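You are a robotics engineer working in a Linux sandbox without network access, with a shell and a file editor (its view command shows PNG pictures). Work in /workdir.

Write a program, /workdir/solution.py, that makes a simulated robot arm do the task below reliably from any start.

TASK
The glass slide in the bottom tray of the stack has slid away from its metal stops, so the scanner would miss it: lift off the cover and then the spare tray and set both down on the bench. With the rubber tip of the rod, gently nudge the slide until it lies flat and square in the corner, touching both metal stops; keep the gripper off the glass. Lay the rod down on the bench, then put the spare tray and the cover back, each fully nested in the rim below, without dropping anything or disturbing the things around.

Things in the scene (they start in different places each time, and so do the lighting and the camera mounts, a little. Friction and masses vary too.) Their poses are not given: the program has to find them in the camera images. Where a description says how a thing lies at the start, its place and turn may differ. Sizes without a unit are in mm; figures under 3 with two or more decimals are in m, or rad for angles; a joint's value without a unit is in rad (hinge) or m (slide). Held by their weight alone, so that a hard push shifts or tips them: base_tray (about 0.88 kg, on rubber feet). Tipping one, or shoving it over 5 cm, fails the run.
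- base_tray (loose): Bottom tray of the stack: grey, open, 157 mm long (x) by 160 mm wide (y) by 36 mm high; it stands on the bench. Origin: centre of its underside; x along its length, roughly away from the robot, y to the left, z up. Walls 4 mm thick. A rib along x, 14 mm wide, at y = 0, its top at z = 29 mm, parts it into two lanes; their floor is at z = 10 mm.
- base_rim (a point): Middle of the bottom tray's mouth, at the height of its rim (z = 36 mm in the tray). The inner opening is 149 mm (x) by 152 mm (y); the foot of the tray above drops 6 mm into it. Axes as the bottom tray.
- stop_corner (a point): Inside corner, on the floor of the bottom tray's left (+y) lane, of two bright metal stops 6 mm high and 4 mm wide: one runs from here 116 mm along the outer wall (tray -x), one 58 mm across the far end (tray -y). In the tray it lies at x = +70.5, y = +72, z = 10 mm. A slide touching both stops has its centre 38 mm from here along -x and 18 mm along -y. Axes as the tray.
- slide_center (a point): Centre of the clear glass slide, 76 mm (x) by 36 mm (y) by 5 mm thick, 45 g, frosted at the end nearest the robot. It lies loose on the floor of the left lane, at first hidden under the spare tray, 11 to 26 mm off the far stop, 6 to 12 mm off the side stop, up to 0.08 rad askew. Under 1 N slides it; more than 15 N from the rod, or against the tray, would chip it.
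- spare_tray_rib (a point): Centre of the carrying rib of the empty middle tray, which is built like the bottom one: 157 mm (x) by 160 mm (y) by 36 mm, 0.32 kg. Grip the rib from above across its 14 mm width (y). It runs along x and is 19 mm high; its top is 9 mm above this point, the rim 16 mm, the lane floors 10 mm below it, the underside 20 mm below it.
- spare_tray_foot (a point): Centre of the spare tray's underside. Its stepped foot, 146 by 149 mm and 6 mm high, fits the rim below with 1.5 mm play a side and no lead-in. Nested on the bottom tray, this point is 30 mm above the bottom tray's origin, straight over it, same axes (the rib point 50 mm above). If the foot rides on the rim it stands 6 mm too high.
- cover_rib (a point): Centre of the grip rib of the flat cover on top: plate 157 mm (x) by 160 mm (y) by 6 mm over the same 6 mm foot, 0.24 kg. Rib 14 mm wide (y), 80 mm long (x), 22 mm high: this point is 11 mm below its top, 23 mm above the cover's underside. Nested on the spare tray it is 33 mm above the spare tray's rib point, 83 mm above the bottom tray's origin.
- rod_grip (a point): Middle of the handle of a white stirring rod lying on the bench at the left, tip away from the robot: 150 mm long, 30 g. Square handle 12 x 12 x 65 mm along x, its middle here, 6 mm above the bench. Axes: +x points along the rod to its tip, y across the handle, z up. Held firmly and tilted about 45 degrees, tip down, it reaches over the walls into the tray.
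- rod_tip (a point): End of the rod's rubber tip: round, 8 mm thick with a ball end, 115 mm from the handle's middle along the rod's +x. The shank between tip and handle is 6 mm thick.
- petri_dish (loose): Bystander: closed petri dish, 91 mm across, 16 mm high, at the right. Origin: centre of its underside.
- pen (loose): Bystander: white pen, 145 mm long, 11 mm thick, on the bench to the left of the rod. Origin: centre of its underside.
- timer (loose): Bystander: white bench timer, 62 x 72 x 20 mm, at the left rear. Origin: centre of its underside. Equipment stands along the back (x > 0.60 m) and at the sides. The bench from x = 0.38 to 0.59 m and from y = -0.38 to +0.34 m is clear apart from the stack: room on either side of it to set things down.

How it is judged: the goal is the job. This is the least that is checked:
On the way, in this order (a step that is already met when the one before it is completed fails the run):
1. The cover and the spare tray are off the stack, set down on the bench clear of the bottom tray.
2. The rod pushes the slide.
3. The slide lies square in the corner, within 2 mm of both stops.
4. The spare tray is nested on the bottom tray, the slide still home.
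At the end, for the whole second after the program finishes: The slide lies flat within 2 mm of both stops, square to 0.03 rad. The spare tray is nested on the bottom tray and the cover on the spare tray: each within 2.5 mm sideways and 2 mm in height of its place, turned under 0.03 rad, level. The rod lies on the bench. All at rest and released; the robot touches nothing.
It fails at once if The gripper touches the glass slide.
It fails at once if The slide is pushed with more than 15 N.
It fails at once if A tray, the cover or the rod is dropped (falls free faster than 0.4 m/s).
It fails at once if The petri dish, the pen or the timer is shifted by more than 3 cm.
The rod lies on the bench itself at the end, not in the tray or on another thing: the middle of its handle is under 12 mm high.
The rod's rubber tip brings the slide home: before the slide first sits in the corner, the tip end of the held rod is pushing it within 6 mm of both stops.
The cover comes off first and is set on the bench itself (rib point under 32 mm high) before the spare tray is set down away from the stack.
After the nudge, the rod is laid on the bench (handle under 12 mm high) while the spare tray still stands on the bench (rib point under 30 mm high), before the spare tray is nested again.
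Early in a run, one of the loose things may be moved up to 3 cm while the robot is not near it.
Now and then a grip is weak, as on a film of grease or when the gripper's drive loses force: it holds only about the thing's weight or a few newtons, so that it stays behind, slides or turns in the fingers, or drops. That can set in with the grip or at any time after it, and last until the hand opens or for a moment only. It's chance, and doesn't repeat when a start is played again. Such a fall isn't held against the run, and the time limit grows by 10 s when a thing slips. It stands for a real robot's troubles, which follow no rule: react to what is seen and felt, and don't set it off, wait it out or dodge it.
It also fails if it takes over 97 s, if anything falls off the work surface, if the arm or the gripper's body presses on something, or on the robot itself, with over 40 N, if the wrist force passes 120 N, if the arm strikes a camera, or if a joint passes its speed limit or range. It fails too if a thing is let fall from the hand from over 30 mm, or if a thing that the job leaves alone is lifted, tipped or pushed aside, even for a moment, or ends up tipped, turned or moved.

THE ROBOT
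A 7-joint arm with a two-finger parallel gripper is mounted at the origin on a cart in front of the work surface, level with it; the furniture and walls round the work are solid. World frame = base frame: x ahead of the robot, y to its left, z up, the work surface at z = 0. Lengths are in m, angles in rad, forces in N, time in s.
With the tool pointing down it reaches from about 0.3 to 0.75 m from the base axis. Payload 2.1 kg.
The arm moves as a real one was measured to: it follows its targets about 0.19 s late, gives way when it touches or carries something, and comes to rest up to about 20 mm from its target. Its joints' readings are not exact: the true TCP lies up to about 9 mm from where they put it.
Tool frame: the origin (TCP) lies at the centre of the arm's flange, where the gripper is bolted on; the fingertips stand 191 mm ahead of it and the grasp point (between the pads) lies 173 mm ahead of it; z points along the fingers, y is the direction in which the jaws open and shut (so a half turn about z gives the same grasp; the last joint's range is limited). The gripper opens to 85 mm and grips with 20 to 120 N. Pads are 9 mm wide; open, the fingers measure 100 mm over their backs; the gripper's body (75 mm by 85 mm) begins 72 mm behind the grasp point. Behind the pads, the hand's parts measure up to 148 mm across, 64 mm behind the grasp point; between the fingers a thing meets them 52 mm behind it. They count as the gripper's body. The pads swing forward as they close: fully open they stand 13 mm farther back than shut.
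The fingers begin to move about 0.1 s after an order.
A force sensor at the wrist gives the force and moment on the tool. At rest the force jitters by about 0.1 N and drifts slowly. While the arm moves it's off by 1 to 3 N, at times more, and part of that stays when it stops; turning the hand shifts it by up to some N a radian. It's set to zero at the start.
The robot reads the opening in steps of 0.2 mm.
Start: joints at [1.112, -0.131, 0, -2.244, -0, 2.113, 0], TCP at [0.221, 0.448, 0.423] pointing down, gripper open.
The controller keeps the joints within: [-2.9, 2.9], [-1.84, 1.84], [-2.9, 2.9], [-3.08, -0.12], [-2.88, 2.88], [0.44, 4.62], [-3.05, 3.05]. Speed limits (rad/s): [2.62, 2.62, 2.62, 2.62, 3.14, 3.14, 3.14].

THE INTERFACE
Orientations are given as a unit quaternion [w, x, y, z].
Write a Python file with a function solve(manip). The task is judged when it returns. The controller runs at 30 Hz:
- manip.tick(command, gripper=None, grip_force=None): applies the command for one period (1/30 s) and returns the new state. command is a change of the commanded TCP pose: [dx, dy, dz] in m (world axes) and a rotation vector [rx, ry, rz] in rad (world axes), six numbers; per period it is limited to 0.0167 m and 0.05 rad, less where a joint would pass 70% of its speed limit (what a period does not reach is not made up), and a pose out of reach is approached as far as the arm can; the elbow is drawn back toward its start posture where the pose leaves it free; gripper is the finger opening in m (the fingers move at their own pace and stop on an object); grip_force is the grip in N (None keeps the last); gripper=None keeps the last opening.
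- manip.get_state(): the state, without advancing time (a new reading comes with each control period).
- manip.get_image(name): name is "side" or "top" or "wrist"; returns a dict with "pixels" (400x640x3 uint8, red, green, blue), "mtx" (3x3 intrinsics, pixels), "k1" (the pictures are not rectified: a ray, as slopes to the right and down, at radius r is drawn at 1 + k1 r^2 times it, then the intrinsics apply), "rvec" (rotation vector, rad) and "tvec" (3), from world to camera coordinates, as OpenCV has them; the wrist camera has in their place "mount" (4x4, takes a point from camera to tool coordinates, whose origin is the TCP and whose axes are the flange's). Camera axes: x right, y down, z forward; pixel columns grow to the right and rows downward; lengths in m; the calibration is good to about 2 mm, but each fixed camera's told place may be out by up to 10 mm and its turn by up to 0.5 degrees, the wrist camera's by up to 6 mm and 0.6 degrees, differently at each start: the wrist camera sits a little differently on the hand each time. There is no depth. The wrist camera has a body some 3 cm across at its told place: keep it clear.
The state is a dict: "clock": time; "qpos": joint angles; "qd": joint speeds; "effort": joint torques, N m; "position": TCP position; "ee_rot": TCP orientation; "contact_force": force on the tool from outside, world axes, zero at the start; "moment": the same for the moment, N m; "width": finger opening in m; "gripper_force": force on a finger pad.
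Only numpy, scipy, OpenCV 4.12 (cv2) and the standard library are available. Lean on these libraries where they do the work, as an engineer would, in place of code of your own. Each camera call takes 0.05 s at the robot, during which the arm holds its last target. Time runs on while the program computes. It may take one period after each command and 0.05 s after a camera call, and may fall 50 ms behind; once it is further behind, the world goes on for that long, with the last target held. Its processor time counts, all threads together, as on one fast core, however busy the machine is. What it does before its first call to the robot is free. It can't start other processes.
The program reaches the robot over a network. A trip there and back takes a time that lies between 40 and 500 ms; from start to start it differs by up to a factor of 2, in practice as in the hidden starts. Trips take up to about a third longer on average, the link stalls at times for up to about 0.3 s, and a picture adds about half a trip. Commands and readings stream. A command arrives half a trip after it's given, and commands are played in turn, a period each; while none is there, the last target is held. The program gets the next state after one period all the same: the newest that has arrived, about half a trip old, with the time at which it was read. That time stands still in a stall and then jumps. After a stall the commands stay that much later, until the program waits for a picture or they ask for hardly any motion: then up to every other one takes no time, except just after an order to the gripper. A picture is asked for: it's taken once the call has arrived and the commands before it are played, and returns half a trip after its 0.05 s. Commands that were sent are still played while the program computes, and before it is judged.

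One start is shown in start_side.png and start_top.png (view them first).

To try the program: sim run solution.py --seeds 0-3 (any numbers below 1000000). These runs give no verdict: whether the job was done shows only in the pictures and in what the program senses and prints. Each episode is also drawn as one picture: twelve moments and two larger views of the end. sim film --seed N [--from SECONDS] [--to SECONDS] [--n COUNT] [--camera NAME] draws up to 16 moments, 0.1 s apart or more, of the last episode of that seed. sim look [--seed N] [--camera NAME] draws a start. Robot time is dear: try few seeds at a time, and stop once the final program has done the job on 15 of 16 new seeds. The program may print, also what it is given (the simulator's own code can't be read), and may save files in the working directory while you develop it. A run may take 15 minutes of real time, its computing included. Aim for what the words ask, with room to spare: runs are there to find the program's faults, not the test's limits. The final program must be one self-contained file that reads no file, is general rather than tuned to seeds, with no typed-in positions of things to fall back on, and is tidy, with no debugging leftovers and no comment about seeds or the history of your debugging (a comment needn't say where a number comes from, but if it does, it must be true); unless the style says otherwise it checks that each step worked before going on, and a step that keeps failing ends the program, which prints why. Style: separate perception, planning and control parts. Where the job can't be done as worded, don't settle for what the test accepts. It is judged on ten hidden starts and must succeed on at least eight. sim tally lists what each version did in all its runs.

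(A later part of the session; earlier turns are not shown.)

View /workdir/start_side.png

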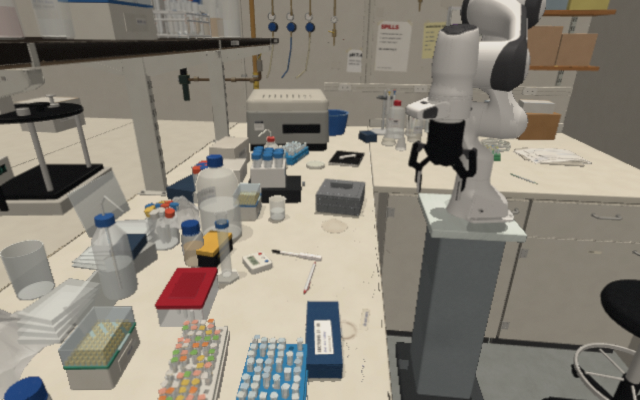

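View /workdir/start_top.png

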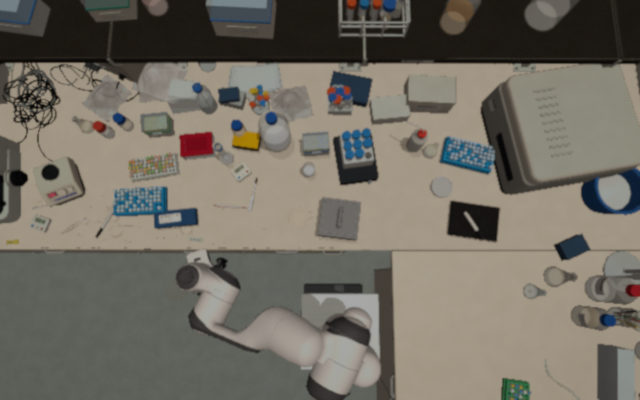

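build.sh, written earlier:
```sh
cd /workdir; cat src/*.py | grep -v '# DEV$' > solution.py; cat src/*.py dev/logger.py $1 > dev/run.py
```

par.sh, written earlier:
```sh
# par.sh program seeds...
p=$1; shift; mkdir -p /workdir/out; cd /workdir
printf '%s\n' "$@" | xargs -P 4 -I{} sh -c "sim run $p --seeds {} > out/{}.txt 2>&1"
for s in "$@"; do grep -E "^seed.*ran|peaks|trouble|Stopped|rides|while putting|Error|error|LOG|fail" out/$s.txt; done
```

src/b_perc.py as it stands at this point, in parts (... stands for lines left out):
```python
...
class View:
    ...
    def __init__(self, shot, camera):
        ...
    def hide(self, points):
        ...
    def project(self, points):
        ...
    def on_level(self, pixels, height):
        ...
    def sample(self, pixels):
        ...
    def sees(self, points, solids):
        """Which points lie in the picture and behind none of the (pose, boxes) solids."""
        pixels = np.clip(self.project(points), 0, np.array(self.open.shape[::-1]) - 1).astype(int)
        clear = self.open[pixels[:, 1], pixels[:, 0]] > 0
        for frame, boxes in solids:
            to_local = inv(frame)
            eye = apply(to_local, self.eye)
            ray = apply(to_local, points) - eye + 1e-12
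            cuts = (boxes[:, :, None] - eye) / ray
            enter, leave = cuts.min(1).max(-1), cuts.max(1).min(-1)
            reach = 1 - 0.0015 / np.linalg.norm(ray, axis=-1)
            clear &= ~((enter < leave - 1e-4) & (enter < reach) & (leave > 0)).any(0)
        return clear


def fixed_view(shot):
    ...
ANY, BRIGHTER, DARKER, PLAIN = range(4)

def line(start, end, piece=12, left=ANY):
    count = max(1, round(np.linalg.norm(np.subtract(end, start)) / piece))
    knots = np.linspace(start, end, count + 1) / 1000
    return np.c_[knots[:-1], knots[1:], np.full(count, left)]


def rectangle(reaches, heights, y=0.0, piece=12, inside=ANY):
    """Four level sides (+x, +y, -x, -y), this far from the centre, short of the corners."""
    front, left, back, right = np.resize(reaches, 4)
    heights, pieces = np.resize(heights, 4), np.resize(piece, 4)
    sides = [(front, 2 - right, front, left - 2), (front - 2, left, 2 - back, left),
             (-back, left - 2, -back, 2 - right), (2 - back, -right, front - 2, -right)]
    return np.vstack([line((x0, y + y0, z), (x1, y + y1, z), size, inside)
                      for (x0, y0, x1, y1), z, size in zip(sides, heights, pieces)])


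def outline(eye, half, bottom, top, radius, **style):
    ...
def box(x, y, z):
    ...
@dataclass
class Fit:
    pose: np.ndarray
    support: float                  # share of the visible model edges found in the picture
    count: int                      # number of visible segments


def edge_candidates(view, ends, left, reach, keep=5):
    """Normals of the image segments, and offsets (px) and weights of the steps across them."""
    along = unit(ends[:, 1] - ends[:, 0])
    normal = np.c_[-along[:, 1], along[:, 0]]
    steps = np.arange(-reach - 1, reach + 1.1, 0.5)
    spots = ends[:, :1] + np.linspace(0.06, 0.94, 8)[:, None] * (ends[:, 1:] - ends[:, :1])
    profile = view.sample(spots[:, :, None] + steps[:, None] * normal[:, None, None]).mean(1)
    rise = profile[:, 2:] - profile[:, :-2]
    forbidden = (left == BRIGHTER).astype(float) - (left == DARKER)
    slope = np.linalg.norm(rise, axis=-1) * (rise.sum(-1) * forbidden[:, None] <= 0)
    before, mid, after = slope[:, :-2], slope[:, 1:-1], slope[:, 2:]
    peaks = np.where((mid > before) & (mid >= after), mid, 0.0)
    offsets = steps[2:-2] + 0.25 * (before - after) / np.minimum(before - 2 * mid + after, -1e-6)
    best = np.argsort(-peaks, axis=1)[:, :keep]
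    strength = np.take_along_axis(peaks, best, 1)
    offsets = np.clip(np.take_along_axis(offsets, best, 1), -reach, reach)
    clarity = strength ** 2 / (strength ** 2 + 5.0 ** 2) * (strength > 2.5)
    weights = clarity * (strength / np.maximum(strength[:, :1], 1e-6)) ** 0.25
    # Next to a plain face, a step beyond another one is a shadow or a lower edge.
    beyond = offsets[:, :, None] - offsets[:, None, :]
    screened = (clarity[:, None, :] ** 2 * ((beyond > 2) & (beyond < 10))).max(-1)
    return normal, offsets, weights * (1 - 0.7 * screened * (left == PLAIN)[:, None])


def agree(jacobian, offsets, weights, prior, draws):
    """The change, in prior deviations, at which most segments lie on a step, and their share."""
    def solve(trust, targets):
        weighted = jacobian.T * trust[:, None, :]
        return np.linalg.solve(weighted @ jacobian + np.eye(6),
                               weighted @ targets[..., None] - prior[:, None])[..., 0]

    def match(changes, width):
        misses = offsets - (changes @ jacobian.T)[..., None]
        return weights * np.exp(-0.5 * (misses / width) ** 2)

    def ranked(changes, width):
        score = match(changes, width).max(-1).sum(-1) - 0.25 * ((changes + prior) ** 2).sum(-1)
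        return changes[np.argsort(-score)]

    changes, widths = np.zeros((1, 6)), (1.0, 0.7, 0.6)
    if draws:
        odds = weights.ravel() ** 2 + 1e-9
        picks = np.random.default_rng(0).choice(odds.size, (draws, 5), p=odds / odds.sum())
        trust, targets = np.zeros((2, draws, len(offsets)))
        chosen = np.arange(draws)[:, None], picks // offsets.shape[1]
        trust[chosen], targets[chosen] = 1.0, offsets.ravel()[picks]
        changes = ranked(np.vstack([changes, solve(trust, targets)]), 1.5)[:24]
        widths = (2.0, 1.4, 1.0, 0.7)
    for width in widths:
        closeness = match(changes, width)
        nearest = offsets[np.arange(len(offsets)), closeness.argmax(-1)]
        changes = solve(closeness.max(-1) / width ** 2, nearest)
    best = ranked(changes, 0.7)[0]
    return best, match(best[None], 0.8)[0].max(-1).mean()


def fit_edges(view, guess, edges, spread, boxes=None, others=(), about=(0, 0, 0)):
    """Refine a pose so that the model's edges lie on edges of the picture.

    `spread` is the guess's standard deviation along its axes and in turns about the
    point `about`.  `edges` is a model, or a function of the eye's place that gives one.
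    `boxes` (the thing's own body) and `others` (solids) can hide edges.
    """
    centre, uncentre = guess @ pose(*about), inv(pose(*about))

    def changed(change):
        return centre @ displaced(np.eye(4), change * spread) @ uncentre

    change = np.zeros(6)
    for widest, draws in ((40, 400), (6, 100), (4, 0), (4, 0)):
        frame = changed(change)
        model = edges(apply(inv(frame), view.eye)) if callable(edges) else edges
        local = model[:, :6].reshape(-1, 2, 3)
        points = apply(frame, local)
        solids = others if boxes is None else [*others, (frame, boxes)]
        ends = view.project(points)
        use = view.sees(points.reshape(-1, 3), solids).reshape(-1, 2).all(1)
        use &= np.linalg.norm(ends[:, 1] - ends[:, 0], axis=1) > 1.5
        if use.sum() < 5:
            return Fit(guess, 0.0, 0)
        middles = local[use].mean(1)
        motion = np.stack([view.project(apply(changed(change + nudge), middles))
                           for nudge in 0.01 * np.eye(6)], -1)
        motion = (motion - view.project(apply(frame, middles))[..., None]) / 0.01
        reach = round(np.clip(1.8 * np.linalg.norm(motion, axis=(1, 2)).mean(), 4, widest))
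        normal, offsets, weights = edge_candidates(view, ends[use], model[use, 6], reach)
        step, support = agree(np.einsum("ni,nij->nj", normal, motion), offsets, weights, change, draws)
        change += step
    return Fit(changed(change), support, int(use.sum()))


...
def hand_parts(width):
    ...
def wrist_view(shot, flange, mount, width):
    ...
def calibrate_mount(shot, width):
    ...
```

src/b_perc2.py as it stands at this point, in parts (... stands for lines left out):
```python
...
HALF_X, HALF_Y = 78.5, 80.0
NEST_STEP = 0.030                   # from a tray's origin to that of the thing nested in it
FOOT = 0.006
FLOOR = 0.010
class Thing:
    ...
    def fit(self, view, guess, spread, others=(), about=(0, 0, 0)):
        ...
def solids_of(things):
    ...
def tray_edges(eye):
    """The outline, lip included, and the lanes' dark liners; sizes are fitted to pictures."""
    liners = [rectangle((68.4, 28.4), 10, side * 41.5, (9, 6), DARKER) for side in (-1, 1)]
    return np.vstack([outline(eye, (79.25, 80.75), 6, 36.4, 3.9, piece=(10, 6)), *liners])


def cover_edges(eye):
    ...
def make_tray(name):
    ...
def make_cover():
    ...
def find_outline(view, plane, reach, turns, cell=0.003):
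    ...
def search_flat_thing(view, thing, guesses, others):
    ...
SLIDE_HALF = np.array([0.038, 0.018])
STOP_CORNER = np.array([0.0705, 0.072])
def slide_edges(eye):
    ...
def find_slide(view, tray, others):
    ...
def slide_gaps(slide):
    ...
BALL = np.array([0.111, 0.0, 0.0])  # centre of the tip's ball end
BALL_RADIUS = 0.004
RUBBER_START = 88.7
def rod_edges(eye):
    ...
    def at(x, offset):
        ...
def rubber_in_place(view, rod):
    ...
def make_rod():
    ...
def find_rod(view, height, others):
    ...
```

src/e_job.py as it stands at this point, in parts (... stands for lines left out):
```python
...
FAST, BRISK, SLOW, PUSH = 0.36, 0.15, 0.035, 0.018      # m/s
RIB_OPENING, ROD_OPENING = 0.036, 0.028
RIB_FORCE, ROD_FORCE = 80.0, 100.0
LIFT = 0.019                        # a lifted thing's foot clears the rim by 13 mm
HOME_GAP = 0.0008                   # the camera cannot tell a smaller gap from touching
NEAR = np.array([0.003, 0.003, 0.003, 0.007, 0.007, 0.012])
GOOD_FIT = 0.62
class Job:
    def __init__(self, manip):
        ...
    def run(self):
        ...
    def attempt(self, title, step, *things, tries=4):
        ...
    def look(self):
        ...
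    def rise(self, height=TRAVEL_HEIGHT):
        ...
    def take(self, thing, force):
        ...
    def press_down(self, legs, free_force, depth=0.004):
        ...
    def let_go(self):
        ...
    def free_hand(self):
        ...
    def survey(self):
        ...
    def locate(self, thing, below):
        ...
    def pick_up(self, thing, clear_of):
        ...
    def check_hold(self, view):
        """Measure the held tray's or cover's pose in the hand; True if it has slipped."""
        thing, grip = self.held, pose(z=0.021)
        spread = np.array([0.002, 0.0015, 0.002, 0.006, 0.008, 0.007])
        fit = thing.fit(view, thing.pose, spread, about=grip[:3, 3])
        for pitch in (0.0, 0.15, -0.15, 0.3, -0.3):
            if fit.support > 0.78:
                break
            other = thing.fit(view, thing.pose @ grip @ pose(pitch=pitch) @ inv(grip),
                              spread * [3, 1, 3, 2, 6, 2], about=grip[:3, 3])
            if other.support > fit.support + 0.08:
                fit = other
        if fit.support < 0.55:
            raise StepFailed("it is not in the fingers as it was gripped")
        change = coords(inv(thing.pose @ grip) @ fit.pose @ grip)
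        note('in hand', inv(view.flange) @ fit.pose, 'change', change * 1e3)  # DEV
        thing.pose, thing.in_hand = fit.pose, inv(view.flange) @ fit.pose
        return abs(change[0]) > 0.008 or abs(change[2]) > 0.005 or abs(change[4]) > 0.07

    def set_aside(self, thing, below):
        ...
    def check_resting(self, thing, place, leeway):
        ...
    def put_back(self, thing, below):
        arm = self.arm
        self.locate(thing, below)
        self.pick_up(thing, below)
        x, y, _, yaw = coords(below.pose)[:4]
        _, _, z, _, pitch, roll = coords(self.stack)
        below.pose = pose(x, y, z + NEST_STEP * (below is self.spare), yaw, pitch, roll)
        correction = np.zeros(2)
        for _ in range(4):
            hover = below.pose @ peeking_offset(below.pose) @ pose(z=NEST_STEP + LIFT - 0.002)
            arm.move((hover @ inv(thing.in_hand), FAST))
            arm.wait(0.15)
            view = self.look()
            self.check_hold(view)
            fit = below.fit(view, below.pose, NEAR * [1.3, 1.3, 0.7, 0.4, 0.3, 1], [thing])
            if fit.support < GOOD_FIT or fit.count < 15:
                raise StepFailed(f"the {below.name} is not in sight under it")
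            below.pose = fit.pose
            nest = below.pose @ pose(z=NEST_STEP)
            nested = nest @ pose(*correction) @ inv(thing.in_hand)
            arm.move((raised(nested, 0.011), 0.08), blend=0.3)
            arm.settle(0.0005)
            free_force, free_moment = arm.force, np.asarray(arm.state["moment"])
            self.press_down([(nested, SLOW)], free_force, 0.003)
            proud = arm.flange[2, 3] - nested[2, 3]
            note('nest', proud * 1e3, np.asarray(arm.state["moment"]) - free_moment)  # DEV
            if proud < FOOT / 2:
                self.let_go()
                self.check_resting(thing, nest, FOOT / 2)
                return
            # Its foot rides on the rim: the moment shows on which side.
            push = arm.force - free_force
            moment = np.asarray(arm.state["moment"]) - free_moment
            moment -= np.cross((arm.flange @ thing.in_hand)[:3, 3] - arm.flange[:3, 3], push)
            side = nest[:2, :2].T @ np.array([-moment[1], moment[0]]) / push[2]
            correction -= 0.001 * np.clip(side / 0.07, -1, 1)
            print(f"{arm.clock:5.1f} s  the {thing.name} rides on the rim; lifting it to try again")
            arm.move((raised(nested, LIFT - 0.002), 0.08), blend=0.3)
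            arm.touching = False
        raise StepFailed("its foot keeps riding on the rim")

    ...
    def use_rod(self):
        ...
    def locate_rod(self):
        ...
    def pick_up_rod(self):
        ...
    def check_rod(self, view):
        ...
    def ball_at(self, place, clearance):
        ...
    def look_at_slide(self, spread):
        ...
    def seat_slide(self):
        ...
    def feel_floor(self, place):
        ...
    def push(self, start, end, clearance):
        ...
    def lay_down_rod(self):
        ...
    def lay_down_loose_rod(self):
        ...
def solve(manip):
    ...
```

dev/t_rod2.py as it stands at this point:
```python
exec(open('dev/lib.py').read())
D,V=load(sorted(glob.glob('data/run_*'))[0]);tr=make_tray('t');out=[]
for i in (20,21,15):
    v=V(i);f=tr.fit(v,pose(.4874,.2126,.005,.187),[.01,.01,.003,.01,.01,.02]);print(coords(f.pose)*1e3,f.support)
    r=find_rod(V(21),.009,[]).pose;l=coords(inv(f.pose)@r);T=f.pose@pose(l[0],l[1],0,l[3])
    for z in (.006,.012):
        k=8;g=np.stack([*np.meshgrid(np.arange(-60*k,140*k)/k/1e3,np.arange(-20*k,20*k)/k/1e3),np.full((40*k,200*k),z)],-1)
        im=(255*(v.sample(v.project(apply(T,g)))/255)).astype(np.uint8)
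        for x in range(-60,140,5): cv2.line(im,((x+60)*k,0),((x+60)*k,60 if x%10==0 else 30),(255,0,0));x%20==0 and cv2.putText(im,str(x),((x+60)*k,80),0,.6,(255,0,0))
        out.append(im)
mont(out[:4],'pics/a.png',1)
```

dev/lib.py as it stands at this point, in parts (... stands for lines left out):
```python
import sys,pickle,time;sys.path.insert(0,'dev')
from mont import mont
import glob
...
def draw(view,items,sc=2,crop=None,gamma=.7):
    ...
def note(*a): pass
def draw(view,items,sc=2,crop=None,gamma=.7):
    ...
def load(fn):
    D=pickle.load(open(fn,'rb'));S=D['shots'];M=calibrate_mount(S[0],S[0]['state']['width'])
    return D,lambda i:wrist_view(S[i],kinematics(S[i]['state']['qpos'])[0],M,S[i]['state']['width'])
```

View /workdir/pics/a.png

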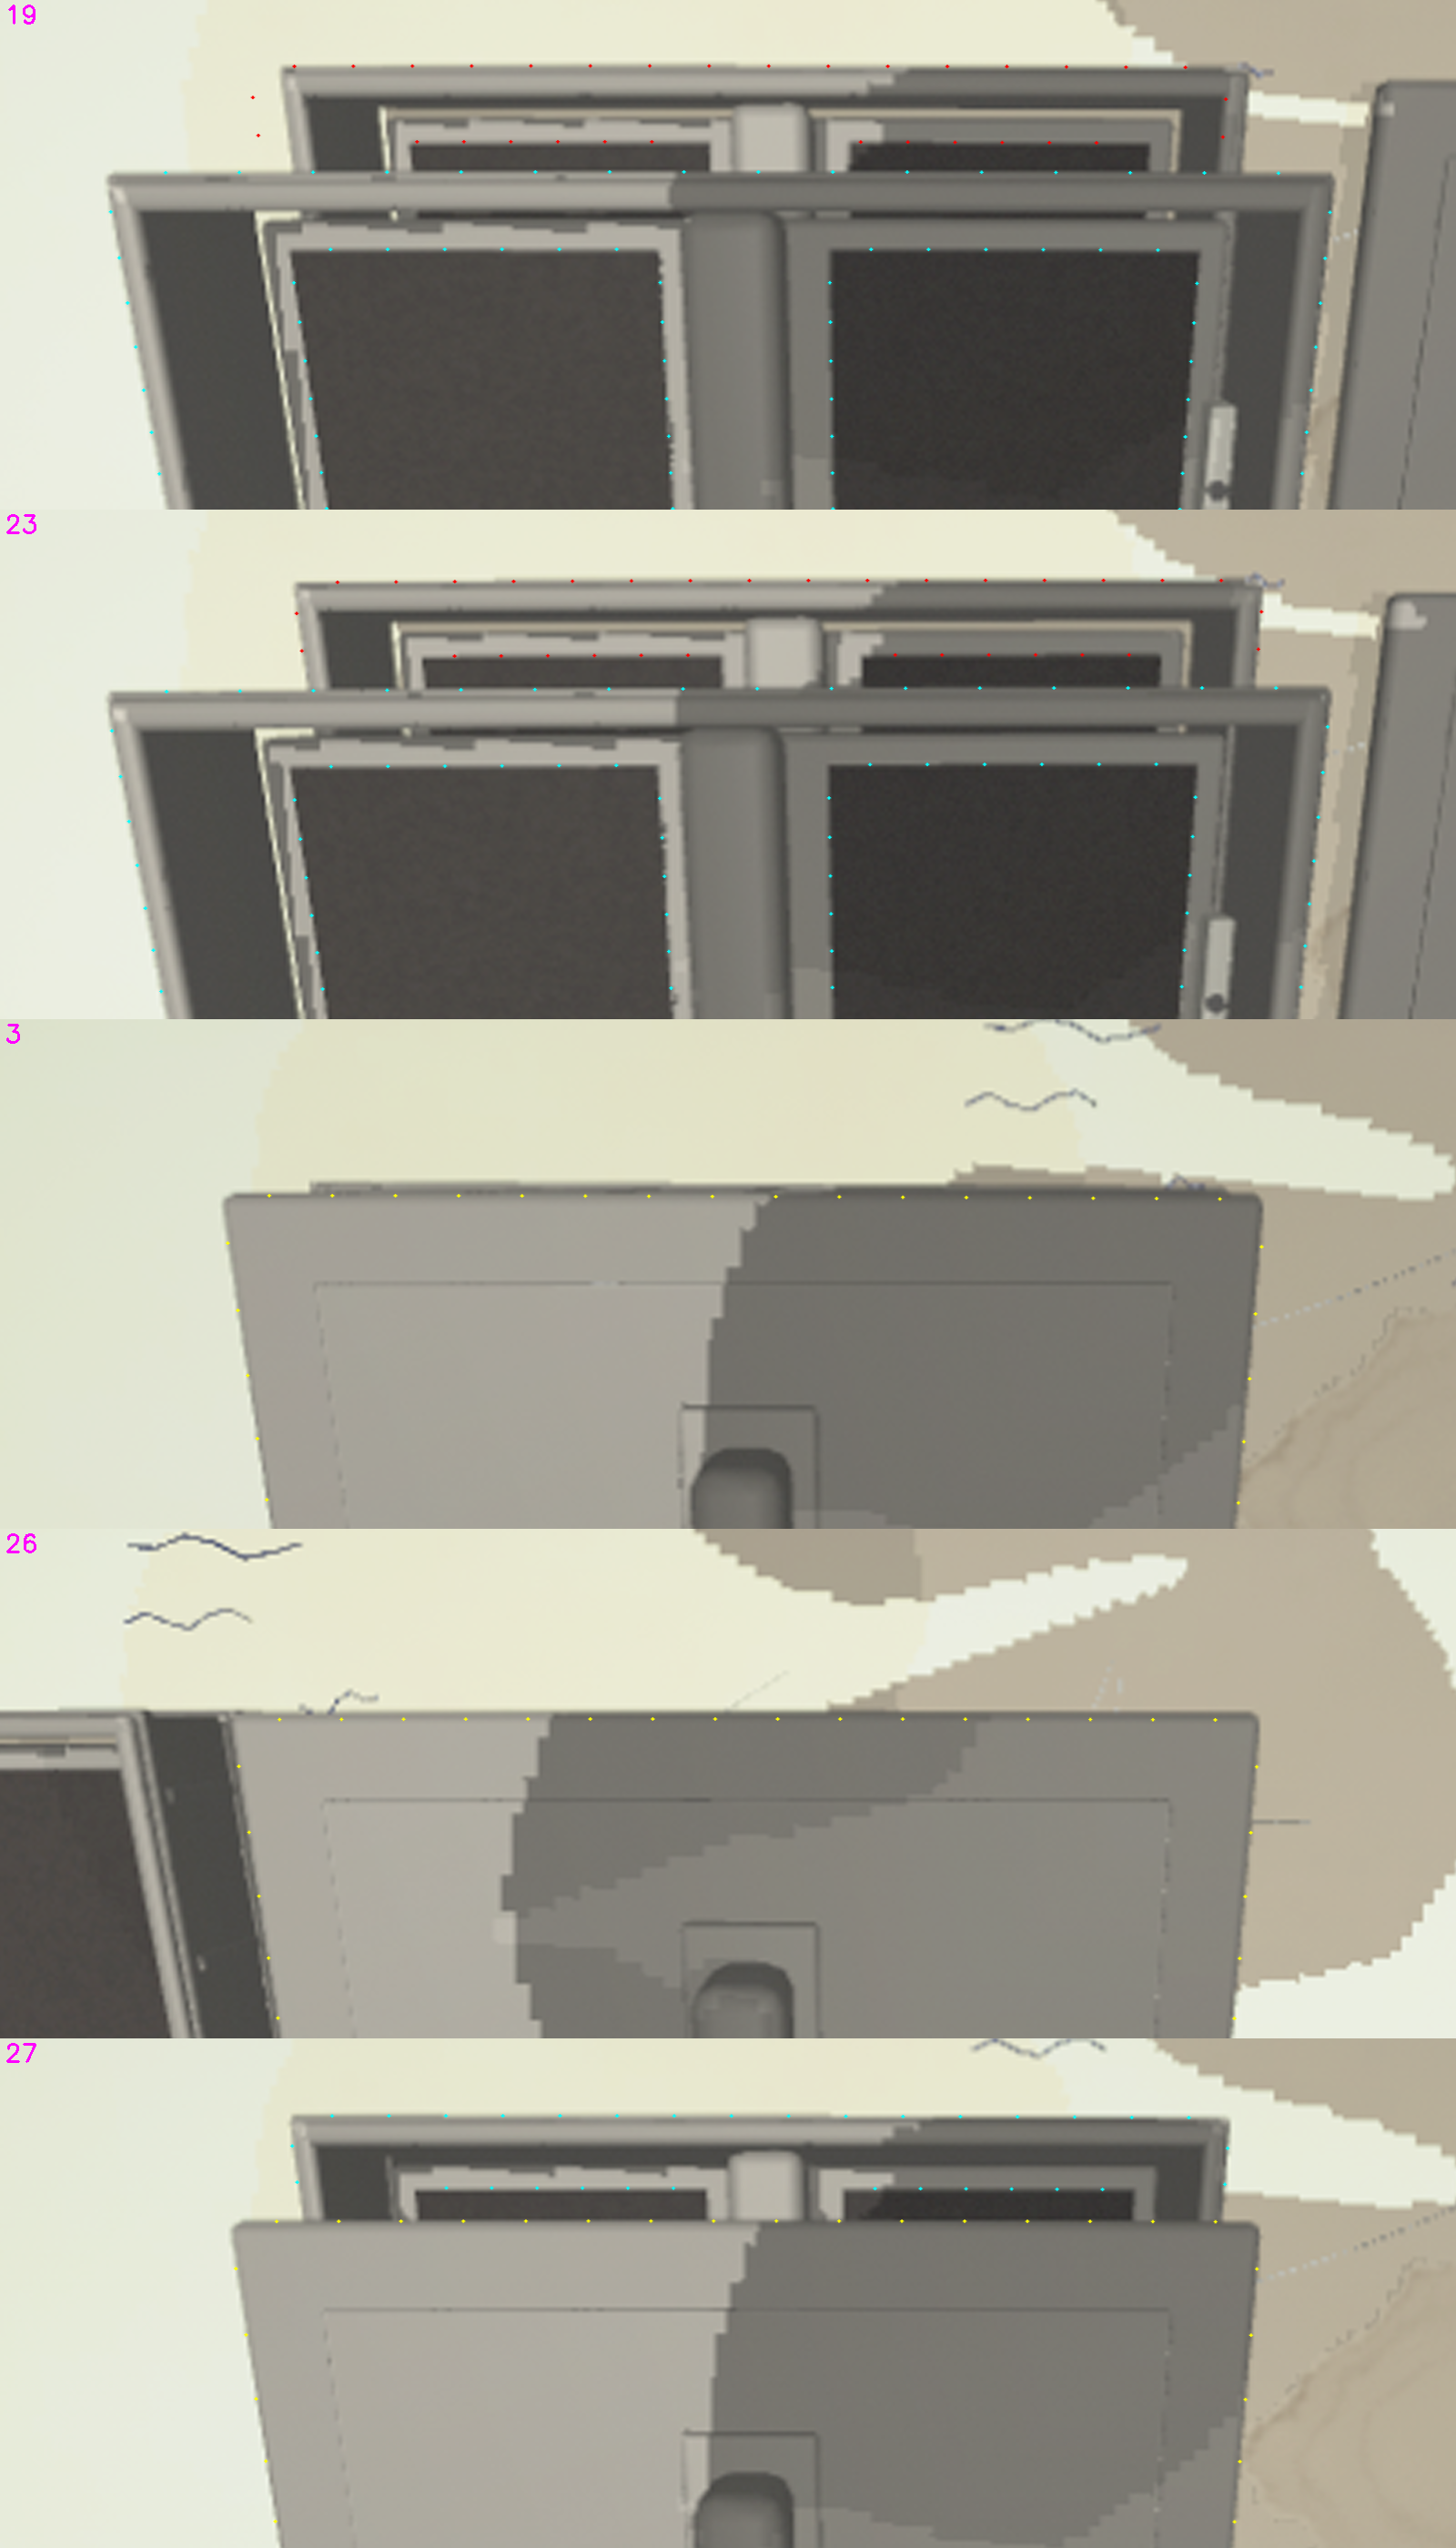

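```bash
cd /workdir; python3 - <<'E'
s=open('src/b_perc.py').read()
s=s.replace("def edge_candidates(view, ends, left, reach, keep=5):","def edge_candidates(view, ends, left, reach, bevel, keep=5):")
s=s.replace('''    strength = np.take_along_axis(peaks, best, 1)
''','''    strength = np.take_along_axis(peaks, best, 1)
    # The border of a plain face is a lasting change of colour, not a thin line.
    padded = np.pad(profile, ((0, 0), (2, 2), (0, 0)), "edge")
    lasting = np.take_along_axis(np.linalg.norm(padded[:, 8:] - padded[:, :-8], axis=-1), best, 1)
    strength = np.where((left == PLAIN)[:, None], np.minimum(strength, lasting), strength)
''')
s=s.replace("np.maximum(strength[:, :1], 1e-6)","np.maximum(strength.max(1, keepdims=True), 1e-6)")
s=s.replace("((beyond > 2) & (beyond < 10))","((beyond > bevel) & (beyond < 4 * bevel))")
s=s.replace("# Next to a plain face, a step beyond another one is a shadow or a lower edge.","# There, a step more than a bevel's width beyond another is a shadow or a lower edge.")
s=s.replace('''        score = match(changes, width).max(-1).sum(-1) - 0.25''','''        score = len(share) * match(changes, width).max(-1) @ share - 0.25''')
s=s.replace('''    changes, widths = np.zeros((1, 6)), (1.0, 0.7, 0.6)
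    if draws:
        odds = weights.ravel() ** 2 + 1e-9''','''    # Segments count for more where few others tell the same about the pose.
    leverage = (jacobian @ np.linalg.inv(jacobian.T @ jacobian + 4 * np.eye(6)) * jacobian).sum(1)
    share = 0.5 / len(leverage) + 0.5 * leverage / leverage.sum()
    changes, widths = np.zeros((1, 6)), (1.0, 0.7, 0.6)
    if draws:
        odds = (share[:, None] * weights ** 2).ravel() + 1e-12''')
s=s.replace("match(best[None], 0.8)[0].max(-1).mean()","match(best[None], 0.8)[0].max(-1) @ share")
s=s.replace('''        normal, offsets, weights = edge_candidates(view, ends[use], model[use, 6], reach)''','''        bevel = 0.0022 * view.matrix[0, 0] / np.linalg.norm(points[use] - view.eye, axis=-1).mean()
        normal, offsets, weights = edge_candidates(view, ends[use], model[use, 6], reach, bevel)''')
s=s.replace("reach = round(np.clip(1.8 * np.linalg.norm(motion, axis=(1, 2)).mean(), 4, widest))","reach = round(np.clip(1.8 * np.linalg.norm(motion, axis=(1, 2)).mean(), 5, widest))").replace("((40, 400), (6, 100), (4, 0), (4, 0))","((40, 400), (8, 100), (6, 0), (6, 0))")
s=s.replace("sides = [(front, 2 - right, front, left - 2), (front - 2, left, 2 - back, left),\n             (-back, left - 2, -back, 2 - right), (2 - back, -right, front - 2, -right)]","sides = [(front, gap - right, front, left - gap), (front - gap, left, gap - back, left),\n             (-back, left - gap, -back, gap - right), (gap - back, -right, front - gap, -right)]")
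s=s.replace("def rectangle(reaches, heights, y=0.0, piece=12, inside=ANY):","def rectangle(reaches, heights, y=0.0, piece=12, inside=ANY, gap=2.0):")
s=s.replace("reach = 1 - 0.0015 /","reach = 1 - 0.0015 /")
open('src/b_perc.py','w').write(s)
s=open('src/b_perc2.py').read()
s=s.replace("(9, 6), DARKER) for","(9, 4), DARKER, 0.7) for").replace("piece=(10, 6)), *liners","piece=(10, 4.5)), *liners")
open('src/b_perc2.py','w').write(s)
s=open('src/e_job.py').read()
s=s.replace("if fit.support > 0.78:\n                break","if fit.support > 0.7:\n                break").replace("other.support > fit.support + 0.08","other.support > fit.support + 0.12")
s=s.replace("if proud < FOOT / 2:","if proud < FOOT / 3:")
open('src/e_job.py','w').write(s)
E
cat > dev/replay.py <<'E'
exec(open('dev/lib.py').read())
# refit every logged first fit from perturbed guesses; report the spread
rng=np.random.default_rng(0)
TH={'cover':make_cover(),'spare tray':make_tray('s'),'bottom tray':make_tray('b')}
for fn in sys.argv[1:]:
    D,V=load(fn);P={}
    for t,k,a in D['notes']:
        if isinstance(a[0],str) and a[0] in TH and a[2]>.7: P.setdefault(k,{}).setdefault(a[0],a[1])
    for k,d in P.items():
        v=V(k);done=[]
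        for n,p in d.items():
            th=TH[n];o=[];sup=[];t=time.time()
            sp=NEAR*[1.3,1.3,.7,.4,.3,1] if done else NEAR*[1,1,1,1,1,1]
            for r in range(6):
                f=th.fit(v,p@displaced(np.eye(4),rng.normal(0,1,6)*sp*[1,1,.7,.3,.3,.7]),sp,done);o.append(coords(inv(p)@f.pose)[:4]*1e3);sup.append(f.support)
            o=np.array(o);th.pose=f.pose;bad=(np.abs(o)>[.6,.6,1.2,5]).any()
            if bad or min(sup)<.78: print(fn[-8:-4],k,n,'peek' if done else '','mean',o.mean(0),'ptp',np.ptp(o,axis=0),'sup %.2f %.2f'%(min(sup),max(sup)),f.count,'t %.3f'%((time.time()-t)/6))
            done.append(th)
E
python3 dev/replay.py $(ls data/run_* | tail -4)
python3 - <<'E'
exec(open('dev/lib.py').read())
for fn in sorted(glob.glob('data/run_*'))[1:]:
    Q=np.array([t['s']['qpos'] for t in pickle.load(open(fn,'rb'))['ticks']]);print(Q.min(0),Q.max(0))
E
```

```text
7287 2 cover  mean [-0.03  0.62  0.09  1.9 ] ptp [0.02 0.04 0.11 0.12] sup 0.89 0.90 53 t 0.020
7287 14 spare tray  mean [ 0.14  1.01 -0.23  1.38] ptp [0.01 0.01 0.02 0.07] sup 0.95 0.95 260 t 0.063
7287 20 spare tray peek mean [-0.16  1.12  0.48  0.42] ptp [0.3  5.35 3.45 0.41] sup 0.66 0.97 48 t 0.032
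_533 3 cover  mean [-1.08 -0.09 -0.01 -0.32] ptp [2.06 0.14 0.18 1.02] sup 0.80 0.83 37 t 0.025
_533 4 cover  mean [-1.23  0.08  0.11  0.72] ptp [0.02 0.11 0.12 0.48] sup 0.98 0.98 39 t 0.020
_533 13 bottom tray  mean [-0.02  2.    0.02 -0.19] ptp [ 0.06 11.33  0.15  0.92] sup 0.61 0.89 134 t 0.038
_533 15 spare tray  mean [ 0.27  1.16 -0.21  1.41] ptp [0.01 0.01 0.02 0.14] sup 0.94 0.94 260 t 0.063
_533 17 spare tray  mean [ 0.94 -0.01  0.03  0.08] ptp [5.35 0.   0.04 0.24] sup 0.87 0.87 162 t 0.043
_533 19 cover  mean [-1.18  0.01  1.21  0.07] ptp [0.02 0.02 0.06 0.39] sup 0.92 0.93 62 t 0.022
_533 20 cover  mean [-1.34  0.04  0.08  1.65] ptp [0.03 0.19 0.18 1.05] sup 0.89 0.90 37 t 0.018
_533 21 spare tray peek mean [0.1  0.63 0.92 0.32] ptp [0.3  2.72 5.53 1.19] sup 0.74 0.95 44 t 0.025
_533 22 cover  mean [-1.99 -0.04 -0.05 -0.04] ptp [0.03 0.08 0.18 0.76] sup 0.86 0.88 37 t 0.018
3245 16 spare tray  mean [ 1.1  -0.18  0.01 -0.17] ptp [6.38 0.02 0.03 0.69] sup 0.85 0.94 164 t 0.044
3245 16 bottom tray peek mean [ 1.12 -0.18  0.02 -0.24] ptp [6.53 0.09 0.2  0.98] sup 0.69 0.94 50 t 0.026
3245 18 cover  mean [ 0.38  0.73 -0.15  1.4 ] ptp [0.02 0.05 0.09 0.28] sup 0.89 0.89 62 t 0.022
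3245 21 cover  mean [-2.17 -0.02  0.04 -1.73] ptp [0.04 0.06 0.1  0.54] sup 0.79 0.82 39 t 0.018
8537 2 cover  mean [-1.45  0.24  0.48  1.65] ptp [0.02 0.04 0.15 0.21] sup 0.90 0.93 52 t 0.022
8537 3 cover  mean [-1.86  0.01 -0.02  0.67] ptp [0.02 0.11 0.11 1.77] sup 0.80 0.83 36 t 0.020
8537 5 cover  mean [-0.69 -0.06 -0.05  0.85] ptp [1.19 0.18 0.23 1.87] sup 0.79 0.83 36 t 0.031
8537 17 spare tray  mean [ 0.36  0.8  -0.11  1.06] ptp [0.01 0.01 0.03 0.18] sup 0.95 0.95 257 t 0.102
8537 19 bottom tray peek mean [-0.1   1.51 -1.17  0.32] ptp [ 0.08 16.12  1.3   0.77] sup 0.66 0.97 38 t 0.045
8537 26 cover  mean [-1.24  0.   -0.01 -0.12] ptp [0.03 0.13 0.08 0.47] sup 0.98 0.99 36 t 0.024
8537 28 cover  mean [-1.72 -0.07  0.03 -0.07] ptp [0.02 0.15 0.14 0.33] sup 0.93 0.95 37 t 0.028
[-0.29 -0.41 -0.57 -2.67 -1.43  2.11 -2.25] [ 1.11  0.49  0.32 -2.02  0.7   2.82  0.35]
[-0.27 -0.34 -0.43 -2.58 -1.63  2.11 -2.14] [ 1.11  0.5   0.28 -2.11  0.83  2.93  0.55]
[-0.35 -0.45 -0.44 -2.67 -1.85  2.11 -2.17] [ 1.11  0.4   0.32 -2.03  0.77  2.87  0.5 ]
[-0.39 -0.3  -0.37 -2.69 -1.66  2.11 -2.11] [ 1.11  0.47  0.25 -2.03  0.78  2.89  0.26]
[-0.27 -0.29 -0.43 -2.48 -1.9   2.11 -2.2 ] [ 1.11  0.4   0.26 -2.07  0.69  2.91  0.35]
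```

```bash
cd /workdir; sed -i 's/np.clip(1.8 \* np.linalg.norm(motion/np.clip(2.6 * np.linalg.norm(motion/' src/b_perc.py
sed -i "s/return D,lambda i:wrist_view(S\[i\],kinematics(S\[i\]\['state'\]\['qpos'\])\[0\]/fl=lambda s:displaced(kinematics(s['qpos'])[0],-.04*kinematics(s['qpos'])[1]@s['qd'])\n    return D,lambda i:wrist_view(S[i],fl(S[i]['state'])/" dev/lib.py; python3 dev/replay.py $(ls data/run_* | tail -4)
```

```text
7287 20 spare tray peek mean [ 0.05  0.88  0.54 -0.05] ptp [0.3  5.35 3.46 0.41] sup 0.66 0.97 48 t 0.024
_533 3 cover  mean [-0.68  0.01  0.02 -0.19] ptp [2.08 0.14 0.16 0.74] sup 0.80 0.83 37 t 0.017
_533 4 cover  mean [-1.41 -0.    0.06  0.75] ptp [0.02 0.11 0.12 0.47] sup 0.98 0.98 39 t 0.017
_533 17 spare tray  mean [ 0.9   0.   -0.    0.07] ptp [5.35 0.01 0.04 0.39] sup 0.87 0.87 162 t 0.043
_533 19 cover  mean [-1.15  0.06  1.24  0.13] ptp [0.02 0.02 0.06 0.41] sup 0.92 0.93 62 t 0.021
_533 20 cover  mean [-1.38  0.1   0.06  1.74] ptp [0.03 0.19 0.18 1.01] sup 0.89 0.90 37 t 0.017
_533 21 spare tray peek mean [ 0.05  0.45  0.89 -0.13] ptp [0.3  2.7  5.53 1.37] sup 0.73 0.95 44 t 0.024
_533 22 cover  mean [-1.91 -0.02 -0.    0.05] ptp [0.03 0.09 0.18 0.75] sup 0.86 0.88 37 t 0.017
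3245 21 cover  mean [-2.17 -0.02  0.02 -1.64] ptp [0.05 0.06 0.1  0.79] sup 0.79 0.81 39 t 0.018
8537 2 cover  mean [-1.4   0.04  0.56  1.29] ptp [0.02 0.04 0.16 0.22] sup 0.90 0.93 52 t 0.019
8537 3 cover  mean [-1.82  0.05  0.01  0.81] ptp [0.02 0.11 0.11 1.78] sup 0.80 0.83 36 t 0.017
8537 5 cover  mean [-0.38  0.01  0.02  0.76] ptp [1.19 0.16 0.23 1.79] sup 0.80 0.83 36 t 0.018
8537 19 bottom tray peek mean [-0.11  4.09 -1.41  0.04] ptp [0.07 0.03 0.25 0.36] sup 0.96 0.97 38 t 0.028
8537 26 cover  mean [-1.28  0.04 -0.03 -0.1 ] ptp [0.03 0.14 0.09 0.48] sup 0.98 0.99 36 t 0.038
8537 28 cover  mean [-1.77  0.02 -0.01  0.01] ptp [0.02 0.15 0.14 0.33] sup 0.93 0.95 37 t 0.040
```

```bash
cd /workdir && ls -la . src dev && wc -l src/* && cat src/a_head.py src/b_perc.py
```

```bash
cd /workdir && cat src/b_perc2.py src/c_plan.py
```

```bash
cd /workdir && cat src/d_control.py
```

```bash
cd /workdir && cat src/e_job.py; cat dev/build.sh dev/par.sh; sim tally
```

```text
.:
total 672
drwxr-xr-x  7 agent agent   4096 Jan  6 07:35 .
drwxr-xr-x 23 root  root    4096 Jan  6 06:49 ..
drwxr-xr-x  3 agent agent   4096 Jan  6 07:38 data
drwxr-xr-x  2 agent agent   4096 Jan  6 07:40 dev
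drwxr-xr-x  2 agent agent   4096 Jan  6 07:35 out
drwxr-xr-x  2 agent agent   4096 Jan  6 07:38 pics
-rw-r--r--  1 agent agent  60198 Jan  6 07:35 solution.py
drwxr-xr-x  2 agent agent   4096 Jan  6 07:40 src
-rw-r--r--  1 agent agent 325646 Jan  1  1970 start_side.png
-rw-r--r--  1 agent agent 269099 Jan  1  1970 start_top.png

dev:
total 208
drwxr-xr-x 2 agent agent  4096 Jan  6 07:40 .
drwxr-xr-x 7 agent agent  4096 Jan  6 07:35 ..
-rw-r--r-- 1 agent agent   103 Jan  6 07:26 build.sh
-rw-r--r-- 1 agent agent  2402 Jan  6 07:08 fake.py
-rw-r--r-- 1 agent agent  1108 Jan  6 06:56 ident.py
-rw-r--r-- 1 agent agent  1893 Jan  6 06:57 ident2.py
-rw-r--r-- 1 agent agent   621 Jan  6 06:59 ident3.py
-rw-r--r-- 1 agent agent  2149 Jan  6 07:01 ident4.py
-rw-r--r-- 1 agent agent   550 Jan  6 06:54 kin.py
-rw-r--r-- 1 agent agent  1848 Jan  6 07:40 lib.py
-rw-r--r-- 1 agent agent  1277 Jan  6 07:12 logger.py
-rw-r--r-- 1 agent agent   310 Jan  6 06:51 mont.py
-rw-r--r-- 1 agent agent   278 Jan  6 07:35 par.sh
-rw-r--r-- 1 agent agent  1518 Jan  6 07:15 plot.py
-rw-r--r-- 1 agent agent  1776 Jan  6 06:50 probe1.py
-rw-r--r-- 1 agent agent  1973 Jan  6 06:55 probe2.py
-rw-r--r-- 1 agent agent 29200 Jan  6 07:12 probe3.py
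-rw-r--r-- 1 agent agent  2650 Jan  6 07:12 probe3_body.py
-rw-r--r-- 1 agent agent  2826 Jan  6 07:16 refit.py
-rw-r--r-- 1 agent agent  1081 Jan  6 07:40 replay.py
-rw-r--r-- 1 agent agent 62716 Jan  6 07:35 run.py
-rw-r--r-- 1 agent agent  1003 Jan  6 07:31 show.py
-rw-r--r-- 1 agent agent  2291 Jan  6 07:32 t_cal.py
-rw-r--r-- 1 agent agent  1026 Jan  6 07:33 t_cal2.py
-rw-r--r-- 1 agent agent   920 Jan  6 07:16 t_geo.py
-rw-r--r-- 1 agent agent  1271 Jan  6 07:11 t_pad.py
-rw-r--r-- 1 agent agent  1487 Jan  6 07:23 t_rod.py
-rw-r--r-- 1 agent agent   770 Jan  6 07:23 t_rod2.py
-rw-r--r-- 1 agent agent  1350 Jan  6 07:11 t_top.py
-rw-r--r-- 1 agent agent  2456 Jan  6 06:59 vis0.py

src:
total 84
drwxr-xr-x 2 agent agent  4096 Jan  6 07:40 .
drwxr-xr-x 7 agent agent  4096 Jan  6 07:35 ..
-rw-r--r-- 1 agent agent  2028 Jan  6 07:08 a_head.py
-rw-r--r-- 1 agent agent 12421 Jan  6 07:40 b_perc.py
-rw-r--r-- 1 agent agent  9641 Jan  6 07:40 b_perc2.py
-rw-r--r-- 1 agent agent  5591 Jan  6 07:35 c_plan.py
-rw-r--r-- 1 agent agent 12616 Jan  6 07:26 d_control.py
-rw-r--r-- 1 agent agent 19930 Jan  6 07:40 e_job.py
   75 src/a_head.py
  240 src/b_perc.py
  213 src/b_perc2.py
  119 src/c_plan.py
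  268 src/d_control.py
  411 src/e_job.py
 1326 total
"""Seat the glass slide in the corner of the bottom tray, then rebuild the stack.

Perception fits edge models of the things to wrist pictures, Planning turns the
poses found into hand poses, Control makes the soft arm follow them, and Job
runs the steps and checks each one.  Poses are 4x4 matrices; units are m, rad,
N and s.
"""
from collections import deque
from dataclasses import dataclass

import cv2
import numpy as np
from scipy.spatial.transform import Rotation

cv2.setNumThreads(1)


class StepFailed(Exception):
    """A step did not work this time and may be tried again."""


class GiveUp(Exception):
    """The job cannot go on."""


# =============================================================================
# Geometry
# =============================================================================

def pose(x=0.0, y=0.0, z=0.0, yaw=0.0, pitch=0.0, roll=0.0):
    out = np.eye(4)
    out[:3, :3] = Rotation.from_euler("ZYX", [yaw, pitch, roll]).as_matrix()
    out[:3, 3] = x, y, z
    return out


def coords(frame):
    """The arguments of pose() that give this frame."""
    return np.r_[frame[:3, 3], Rotation.from_matrix(frame[:3, :3]).as_euler("ZYX")]


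def inv(frame):
    return np.linalg.inv(frame)


def apply(frame, points):
    return np.asarray(points) @ frame[:3, :3].T + frame[:3, 3]


def displaced(frame, twist):
    """The frame shifted, and turned about its own origin, by a twist in outer axes."""
    out = frame.copy()
    out[:3, :3] = Rotation.from_rotvec(twist[3:]).as_matrix() @ frame[:3, :3]
    out[:3, 3] += twist[:3]
    return out


def difference(to, start):
    """The twist for which displaced(start, twist) is `to`."""
    turn = Rotation.from_matrix(to[:3, :3] @ start[:3, :3].T).as_rotvec()
    return np.r_[to[:3, 3] - start[:3, 3], turn]


def raised(frame, height):
    return pose(z=height) @ frame


def tilt(frame):
    return np.arccos(np.clip(frame[2, 2], -1.0, 1.0))


def unit(vectors):
    return vectors / np.linalg.norm(vectors, axis=-1, keepdims=True)


# =============================================================================
# Perception
# =============================================================================

class View:
    """A picture and the pose of the camera that took it."""

    def __init__(self, shot, camera):
        self.camera, self.from_world, self.eye = camera, inv(camera), camera[:3, 3]
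        self.matrix, self.k1 = np.asarray(shot["mtx"], float), float(shot["k1"])
        self.rgb = np.asarray(shot["pixels"], np.float32)
        self.flange = None
        self.open = np.zeros(self.rgb.shape[:2], np.uint8)      # pixels that show the scene
        self.open[4:-4, 4:-4] = 1

    def hide(self, points):
        """Ignore the part of the picture that the hull of these points covers."""
        hull = cv2.convexHull(np.round(self.project(points)).astype(np.int32))
        cv2.fillConvexPoly(self.open, hull, 0)
        cv2.polylines(self.open, [hull], True, 0, 5)

    def project(self, points):
        local = apply(self.from_world, points)
        slope = local[..., :2] / np.maximum(local[..., 2:], 1e-3)
        radius2 = np.minimum((slope ** 2).sum(-1, keepdims=True), 4.0)
        return slope * (1 + self.k1 * radius2) * self.matrix.diagonal()[:2] + self.matrix[:2, 2]

    def on_level(self, pixels, height):
        """The points at this height that the pixels show."""
        slope = cv2.undistortPoints(np.reshape(pixels, (-1, 1, 2)).astype(float), self.matrix,
                                    np.array([self.k1, 0, 0, 0]))[:, 0]
        rays = np.c_[slope, np.ones(len(slope))] @ self.camera[:3, :3].T
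        return self.eye + rays * ((height - self.eye[2]) / rays[:, 2:])

    def sample(self, pixels):
        flat = pixels.reshape(-1, pixels.shape[-2], 2).astype(np.float32)
        colours = cv2.remap(self.rgb, flat, None, cv2.INTER_LINEAR, borderMode=cv2.BORDER_REPLICATE)
        return colours.reshape(*pixels.shape[:-1], 3)

    def sees(self, points, solids):
        """Which points lie in the picture and behind none of the (pose, boxes) solids."""
        pixels = np.clip(self.project(points), 0, np.array(self.open.shape[::-1]) - 1).astype(int)
        clear = self.open[pixels[:, 1], pixels[:, 0]] > 0
        for frame, boxes in solids:
            to_local = inv(frame)
            eye = apply(to_local, self.eye)
            ray = apply(to_local, points) - eye + 1e-12
            cuts = (boxes[:, :, None] - eye) / ray
            enter, leave = cuts.min(1).max(-1), cuts.max(1).min(-1)
            reach = 1 - 0.0015 / np.linalg.norm(ray, axis=-1)
            clear &= ~((enter < leave - 1e-4) & (enter < reach) & (leave > 0)).any(0)
        return clear


def fixed_view(shot):
    from_world = displaced(np.eye(4), np.r_[np.ravel(shot["tvec"]), np.ravel(shot["rvec"])])
    return View(shot, inv(from_world))


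# ---- edge models ------------------------------------------------------------
# A model is an array of segments: start, end, and what lies to the left of the
# segment as seen from above.  The builders take millimetres.

ANY, BRIGHTER, DARKER, PLAIN = range(4)


def line(start, end, piece=12, left=ANY):
    count = max(1, round(np.linalg.norm(np.subtract(end, start)) / piece))
    knots = np.linspace(start, end, count + 1) / 1000
    return np.c_[knots[:-1], knots[1:], np.full(count, left)]


def rectangle(reaches, heights, y=0.0, piece=12, inside=ANY, gap=2.0):
    """Four level sides (+x, +y, -x, -y), this far from the centre, short of the corners."""
    front, left, back, right = np.resize(reaches, 4)
    heights, pieces = np.resize(heights, 4), np.resize(piece, 4)
    sides = [(front, gap - right, front, left - gap), (front - gap, left, gap - back, left),
             (-back, left - gap, -back, gap - right), (gap - back, -right, front - gap, -right)]
    return np.vstack([line((x0, y + y0, z), (x1, y + y1, z), size, inside)
                      for (x0, y0, x1, y1), z, size in zip(sides, heights, pieces)])


def outline(eye, half, bottom, top, radius, **style):
    """Where the eye's rays graze the four sides of a box with rounded edges."""
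    reaches, eye_out = np.resize(half, 4), 1000 * np.r_[eye[:2], -eye[:2]]
    heights = np.where(eye_out > reaches, bottom + radius, top - radius)
    slant = np.arctan2(reaches - eye_out, 1000 * eye[2] - heights)
    return rectangle(reaches + radius * (np.cos(slant) - 1), heights + radius * np.sin(slant), **style)


def box(x, y, z):
    """Opposite corners of a box, from three (low, high) pairs or half widths."""
    return np.transpose([sorted(s) if np.ndim(s) else (-s, s) for s in (x, y, z)]) / 1000


@dataclass
class Fit:
    pose: np.ndarray
    support: float                  # share of the visible model edges found in the picture
    count: int                      # number of visible segments


def edge_candidates(view, ends, left, reach, bevel, keep=5):
    """Normals of the image segments, and offsets (px) and weights of the steps across them."""
    along = unit(ends[:, 1] - ends[:, 0])
    normal = np.c_[-along[:, 1], along[:, 0]]
    steps = np.arange(-reach - 1, reach + 1.1, 0.5)
    spots = ends[:, :1] + np.linspace(0.06, 0.94, 8)[:, None] * (ends[:, 1:] - ends[:, :1])
    profile = view.sample(spots[:, :, None] + steps[:, None] * normal[:, None, None]).mean(1)
    rise = profile[:, 2:] - profile[:, :-2]
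    forbidden = (left == BRIGHTER).astype(float) - (left == DARKER)
    slope = np.linalg.norm(rise, axis=-1) * (rise.sum(-1) * forbidden[:, None] <= 0)
    before, mid, after = slope[:, :-2], slope[:, 1:-1], slope[:, 2:]
    peaks = np.where((mid > before) & (mid >= after), mid, 0.0)
    offsets = steps[2:-2] + 0.25 * (before - after) / np.minimum(before - 2 * mid + after, -1e-6)
    best = np.argsort(-peaks, axis=1)[:, :keep]
    strength = np.take_along_axis(peaks, best, 1)
    # The border of a plain face is a lasting change of colour, not a thin line.
    padded = np.pad(profile, ((0, 0), (2, 2), (0, 0)), "edge")
    lasting = np.take_along_axis(np.linalg.norm(padded[:, 8:] - padded[:, :-8], axis=-1), best, 1)
    strength = np.where((left == PLAIN)[:, None], np.minimum(strength, lasting), strength)
    offsets = np.clip(np.take_along_axis(offsets, best, 1), -reach, reach)
    clarity = strength ** 2 / (strength ** 2 + 5.0 ** 2) * (strength > 2.5)
    weights = clarity * (strength / np.maximum(strength.max(1, keepdims=True), 1e-6)) ** 0.25
    # There, a step more than a bevel's width beyond another is a shadow or a lower edge.
    beyond = offsets[:, :, None] - offsets[:, None, :]
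    screened = (clarity[:, None, :] ** 2 * ((beyond > bevel) & (beyond < 4 * bevel))).max(-1)
    return normal, offsets, weights * (1 - 0.7 * screened * (left == PLAIN)[:, None])


def agree(jacobian, offsets, weights, prior, draws):
    """The change, in prior deviations, at which most segments lie on a step, and their share."""
    def solve(trust, targets):
        weighted = jacobian.T * trust[:, None, :]
        return np.linalg.solve(weighted @ jacobian + np.eye(6),
                               weighted @ targets[..., None] - prior[:, None])[..., 0]

    def match(changes, width):
        misses = offsets - (changes @ jacobian.T)[..., None]
        return weights * np.exp(-0.5 * (misses / width) ** 2)

    def ranked(changes, width):
        score = len(share) * match(changes, width).max(-1) @ share - 0.25 * ((changes + prior) ** 2).sum(-1)
        return changes[np.argsort(-score)]

    # Segments count for more where few others tell the same about the pose.
    leverage = (jacobian @ np.linalg.inv(jacobian.T @ jacobian + 4 * np.eye(6)) * jacobian).sum(1)
    share = 0.5 / len(leverage) + 0.5 * leverage / leverage.sum()
    changes, widths = np.zeros((1, 6)), (1.0, 0.7, 0.6)
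    if draws:
        odds = (share[:, None] * weights ** 2).ravel() + 1e-12
        picks = np.random.default_rng(0).choice(odds.size, (draws, 5), p=odds / odds.sum())
        trust, targets = np.zeros((2, draws, len(offsets)))
        chosen = np.arange(draws)[:, None], picks // offsets.shape[1]
        trust[chosen], targets[chosen] = 1.0, offsets.ravel()[picks]
        changes = ranked(np.vstack([changes, solve(trust, targets)]), 1.5)[:24]
        widths = (2.0, 1.4, 1.0, 0.7)
    for width in widths:
        closeness = match(changes, width)
        nearest = offsets[np.arange(len(offsets)), closeness.argmax(-1)]
        changes = solve(closeness.max(-1) / width ** 2, nearest)
    best = ranked(changes, 0.7)[0]
    return best, match(best[None], 0.8)[0].max(-1) @ share


def fit_edges(view, guess, edges, spread, boxes=None, others=(), about=(0, 0, 0)):
    """Refine a pose so that the model's edges lie on edges of the picture.

    `spread` is the guess's standard deviation along its axes and in turns about the
    point `about`.  `edges` is a model, or a function of the eye's place that gives one.
    `boxes` (the thing's own body) and `others` (solids) can hide edges.
    """
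    centre, uncentre = guess @ pose(*about), inv(pose(*about))

    def changed(change):
        return centre @ displaced(np.eye(4), change * spread) @ uncentre

    change = np.zeros(6)
    for widest, draws in ((40, 400), (8, 100), (6, 0), (6, 0)):
        frame = changed(change)
        model = edges(apply(inv(frame), view.eye)) if callable(edges) else edges
        local = model[:, :6].reshape(-1, 2, 3)
        points = apply(frame, local)
        solids = others if boxes is None else [*others, (frame, boxes)]
        ends = view.project(points)
        use = view.sees(points.reshape(-1, 3), solids).reshape(-1, 2).all(1)
        use &= np.linalg.norm(ends[:, 1] - ends[:, 0], axis=1) > 1.5
        if use.sum() < 5:
            return Fit(guess, 0.0, 0)
        middles = local[use].mean(1)
        motion = np.stack([view.project(apply(changed(change + nudge), middles))
                           for nudge in 0.01 * np.eye(6)], -1)
        motion = (motion - view.project(apply(frame, middles))[..., None]) / 0.01
        reach = round(np.clip(2.6 * np.linalg.norm(motion, axis=(1, 2)).mean(), 5, widest))
        bevel = 0.0022 * view.matrix[0, 0] / np.linalg.norm(points[use] - view.eye, axis=-1).mean()
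        normal, offsets, weights = edge_candidates(view, ends[use], model[use, 6], reach, bevel)
        step, support = agree(np.einsum("ni,nij->nj", normal, motion), offsets, weights, change, draws)
        change += step
    return Fit(changed(change), support, int(use.sum()))


# ---- the hand ---------------------------------------------------------------

def hand_parts(width):
    """Corner points, in the flange frame, of the parts of the hand that the wrist camera sees."""
    gap, tip = 500 * width, 191 - 13 * (max(width, 0.0) / 0.085) ** 2.5
    parts = [[(x, y, z) for x in (-38, 38) for y in (-45, 45) for z in (50, 70)]]
    outlines = [(5, [(gap, tip), (gap + 9, tip), (gap, tip - 60), (gap + 9, tip - 60)]),
                (8, [(gap + 3, tip - 12), (gap + 15, tip - 20), (gap, tip - 80), (gap + 16, tip - 80)]),
                (20, [(gap - 4, tip - 78), (gap + 26, tip - 78), (70, 70), (5, 65)])]
    for side in (-1, 1):
        parts += [[(x, side * y, z) for x in (-half, half) for y, z in outline]
                  for half, outline in outlines]
    return np.array(parts) / 1000


def wrist_view(shot, flange, mount, width):
    view = View(shot, flange @ mount)
    view.flange = flange
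    for part in hand_parts(width):
        view.hide(apply(flange, part))
    return view


def calibrate_mount(shot, width):
    """The wrist camera's true pose on the flange, from where it sees the wide open pads."""
    half, thick, length = 4.6, 1.1, 46.75       # the black pad, as measured in pictures
    edges = [line((0.5 - half, 500 * width, -length), (half - 0.5, 500 * width, -length), 4)]
    for side in (-1, 1):
        face, back = side * 500 * width, side * (500 * width + thick)
        edges += [line((half, face, -2), (half, face, -38), 6),
                  line((-half, back, -2), (-half, back, -38), 6),
                  line((0.5 - half, face, 0), (half - 0.5, face, 0), 4)]
    told, tips = np.asarray(shot["mount"], float), pose(z=0.1762)
    fit = fit_edges(View(shot, told), tips, np.vstack(edges), [0.004] * 4 + [0.002, 0.004])
    if fit.support < 0.7:
        raise StepFailed("the finger pads are not where the wrist camera should see them")
    return tips @ inv(fit.pose) @ told
```

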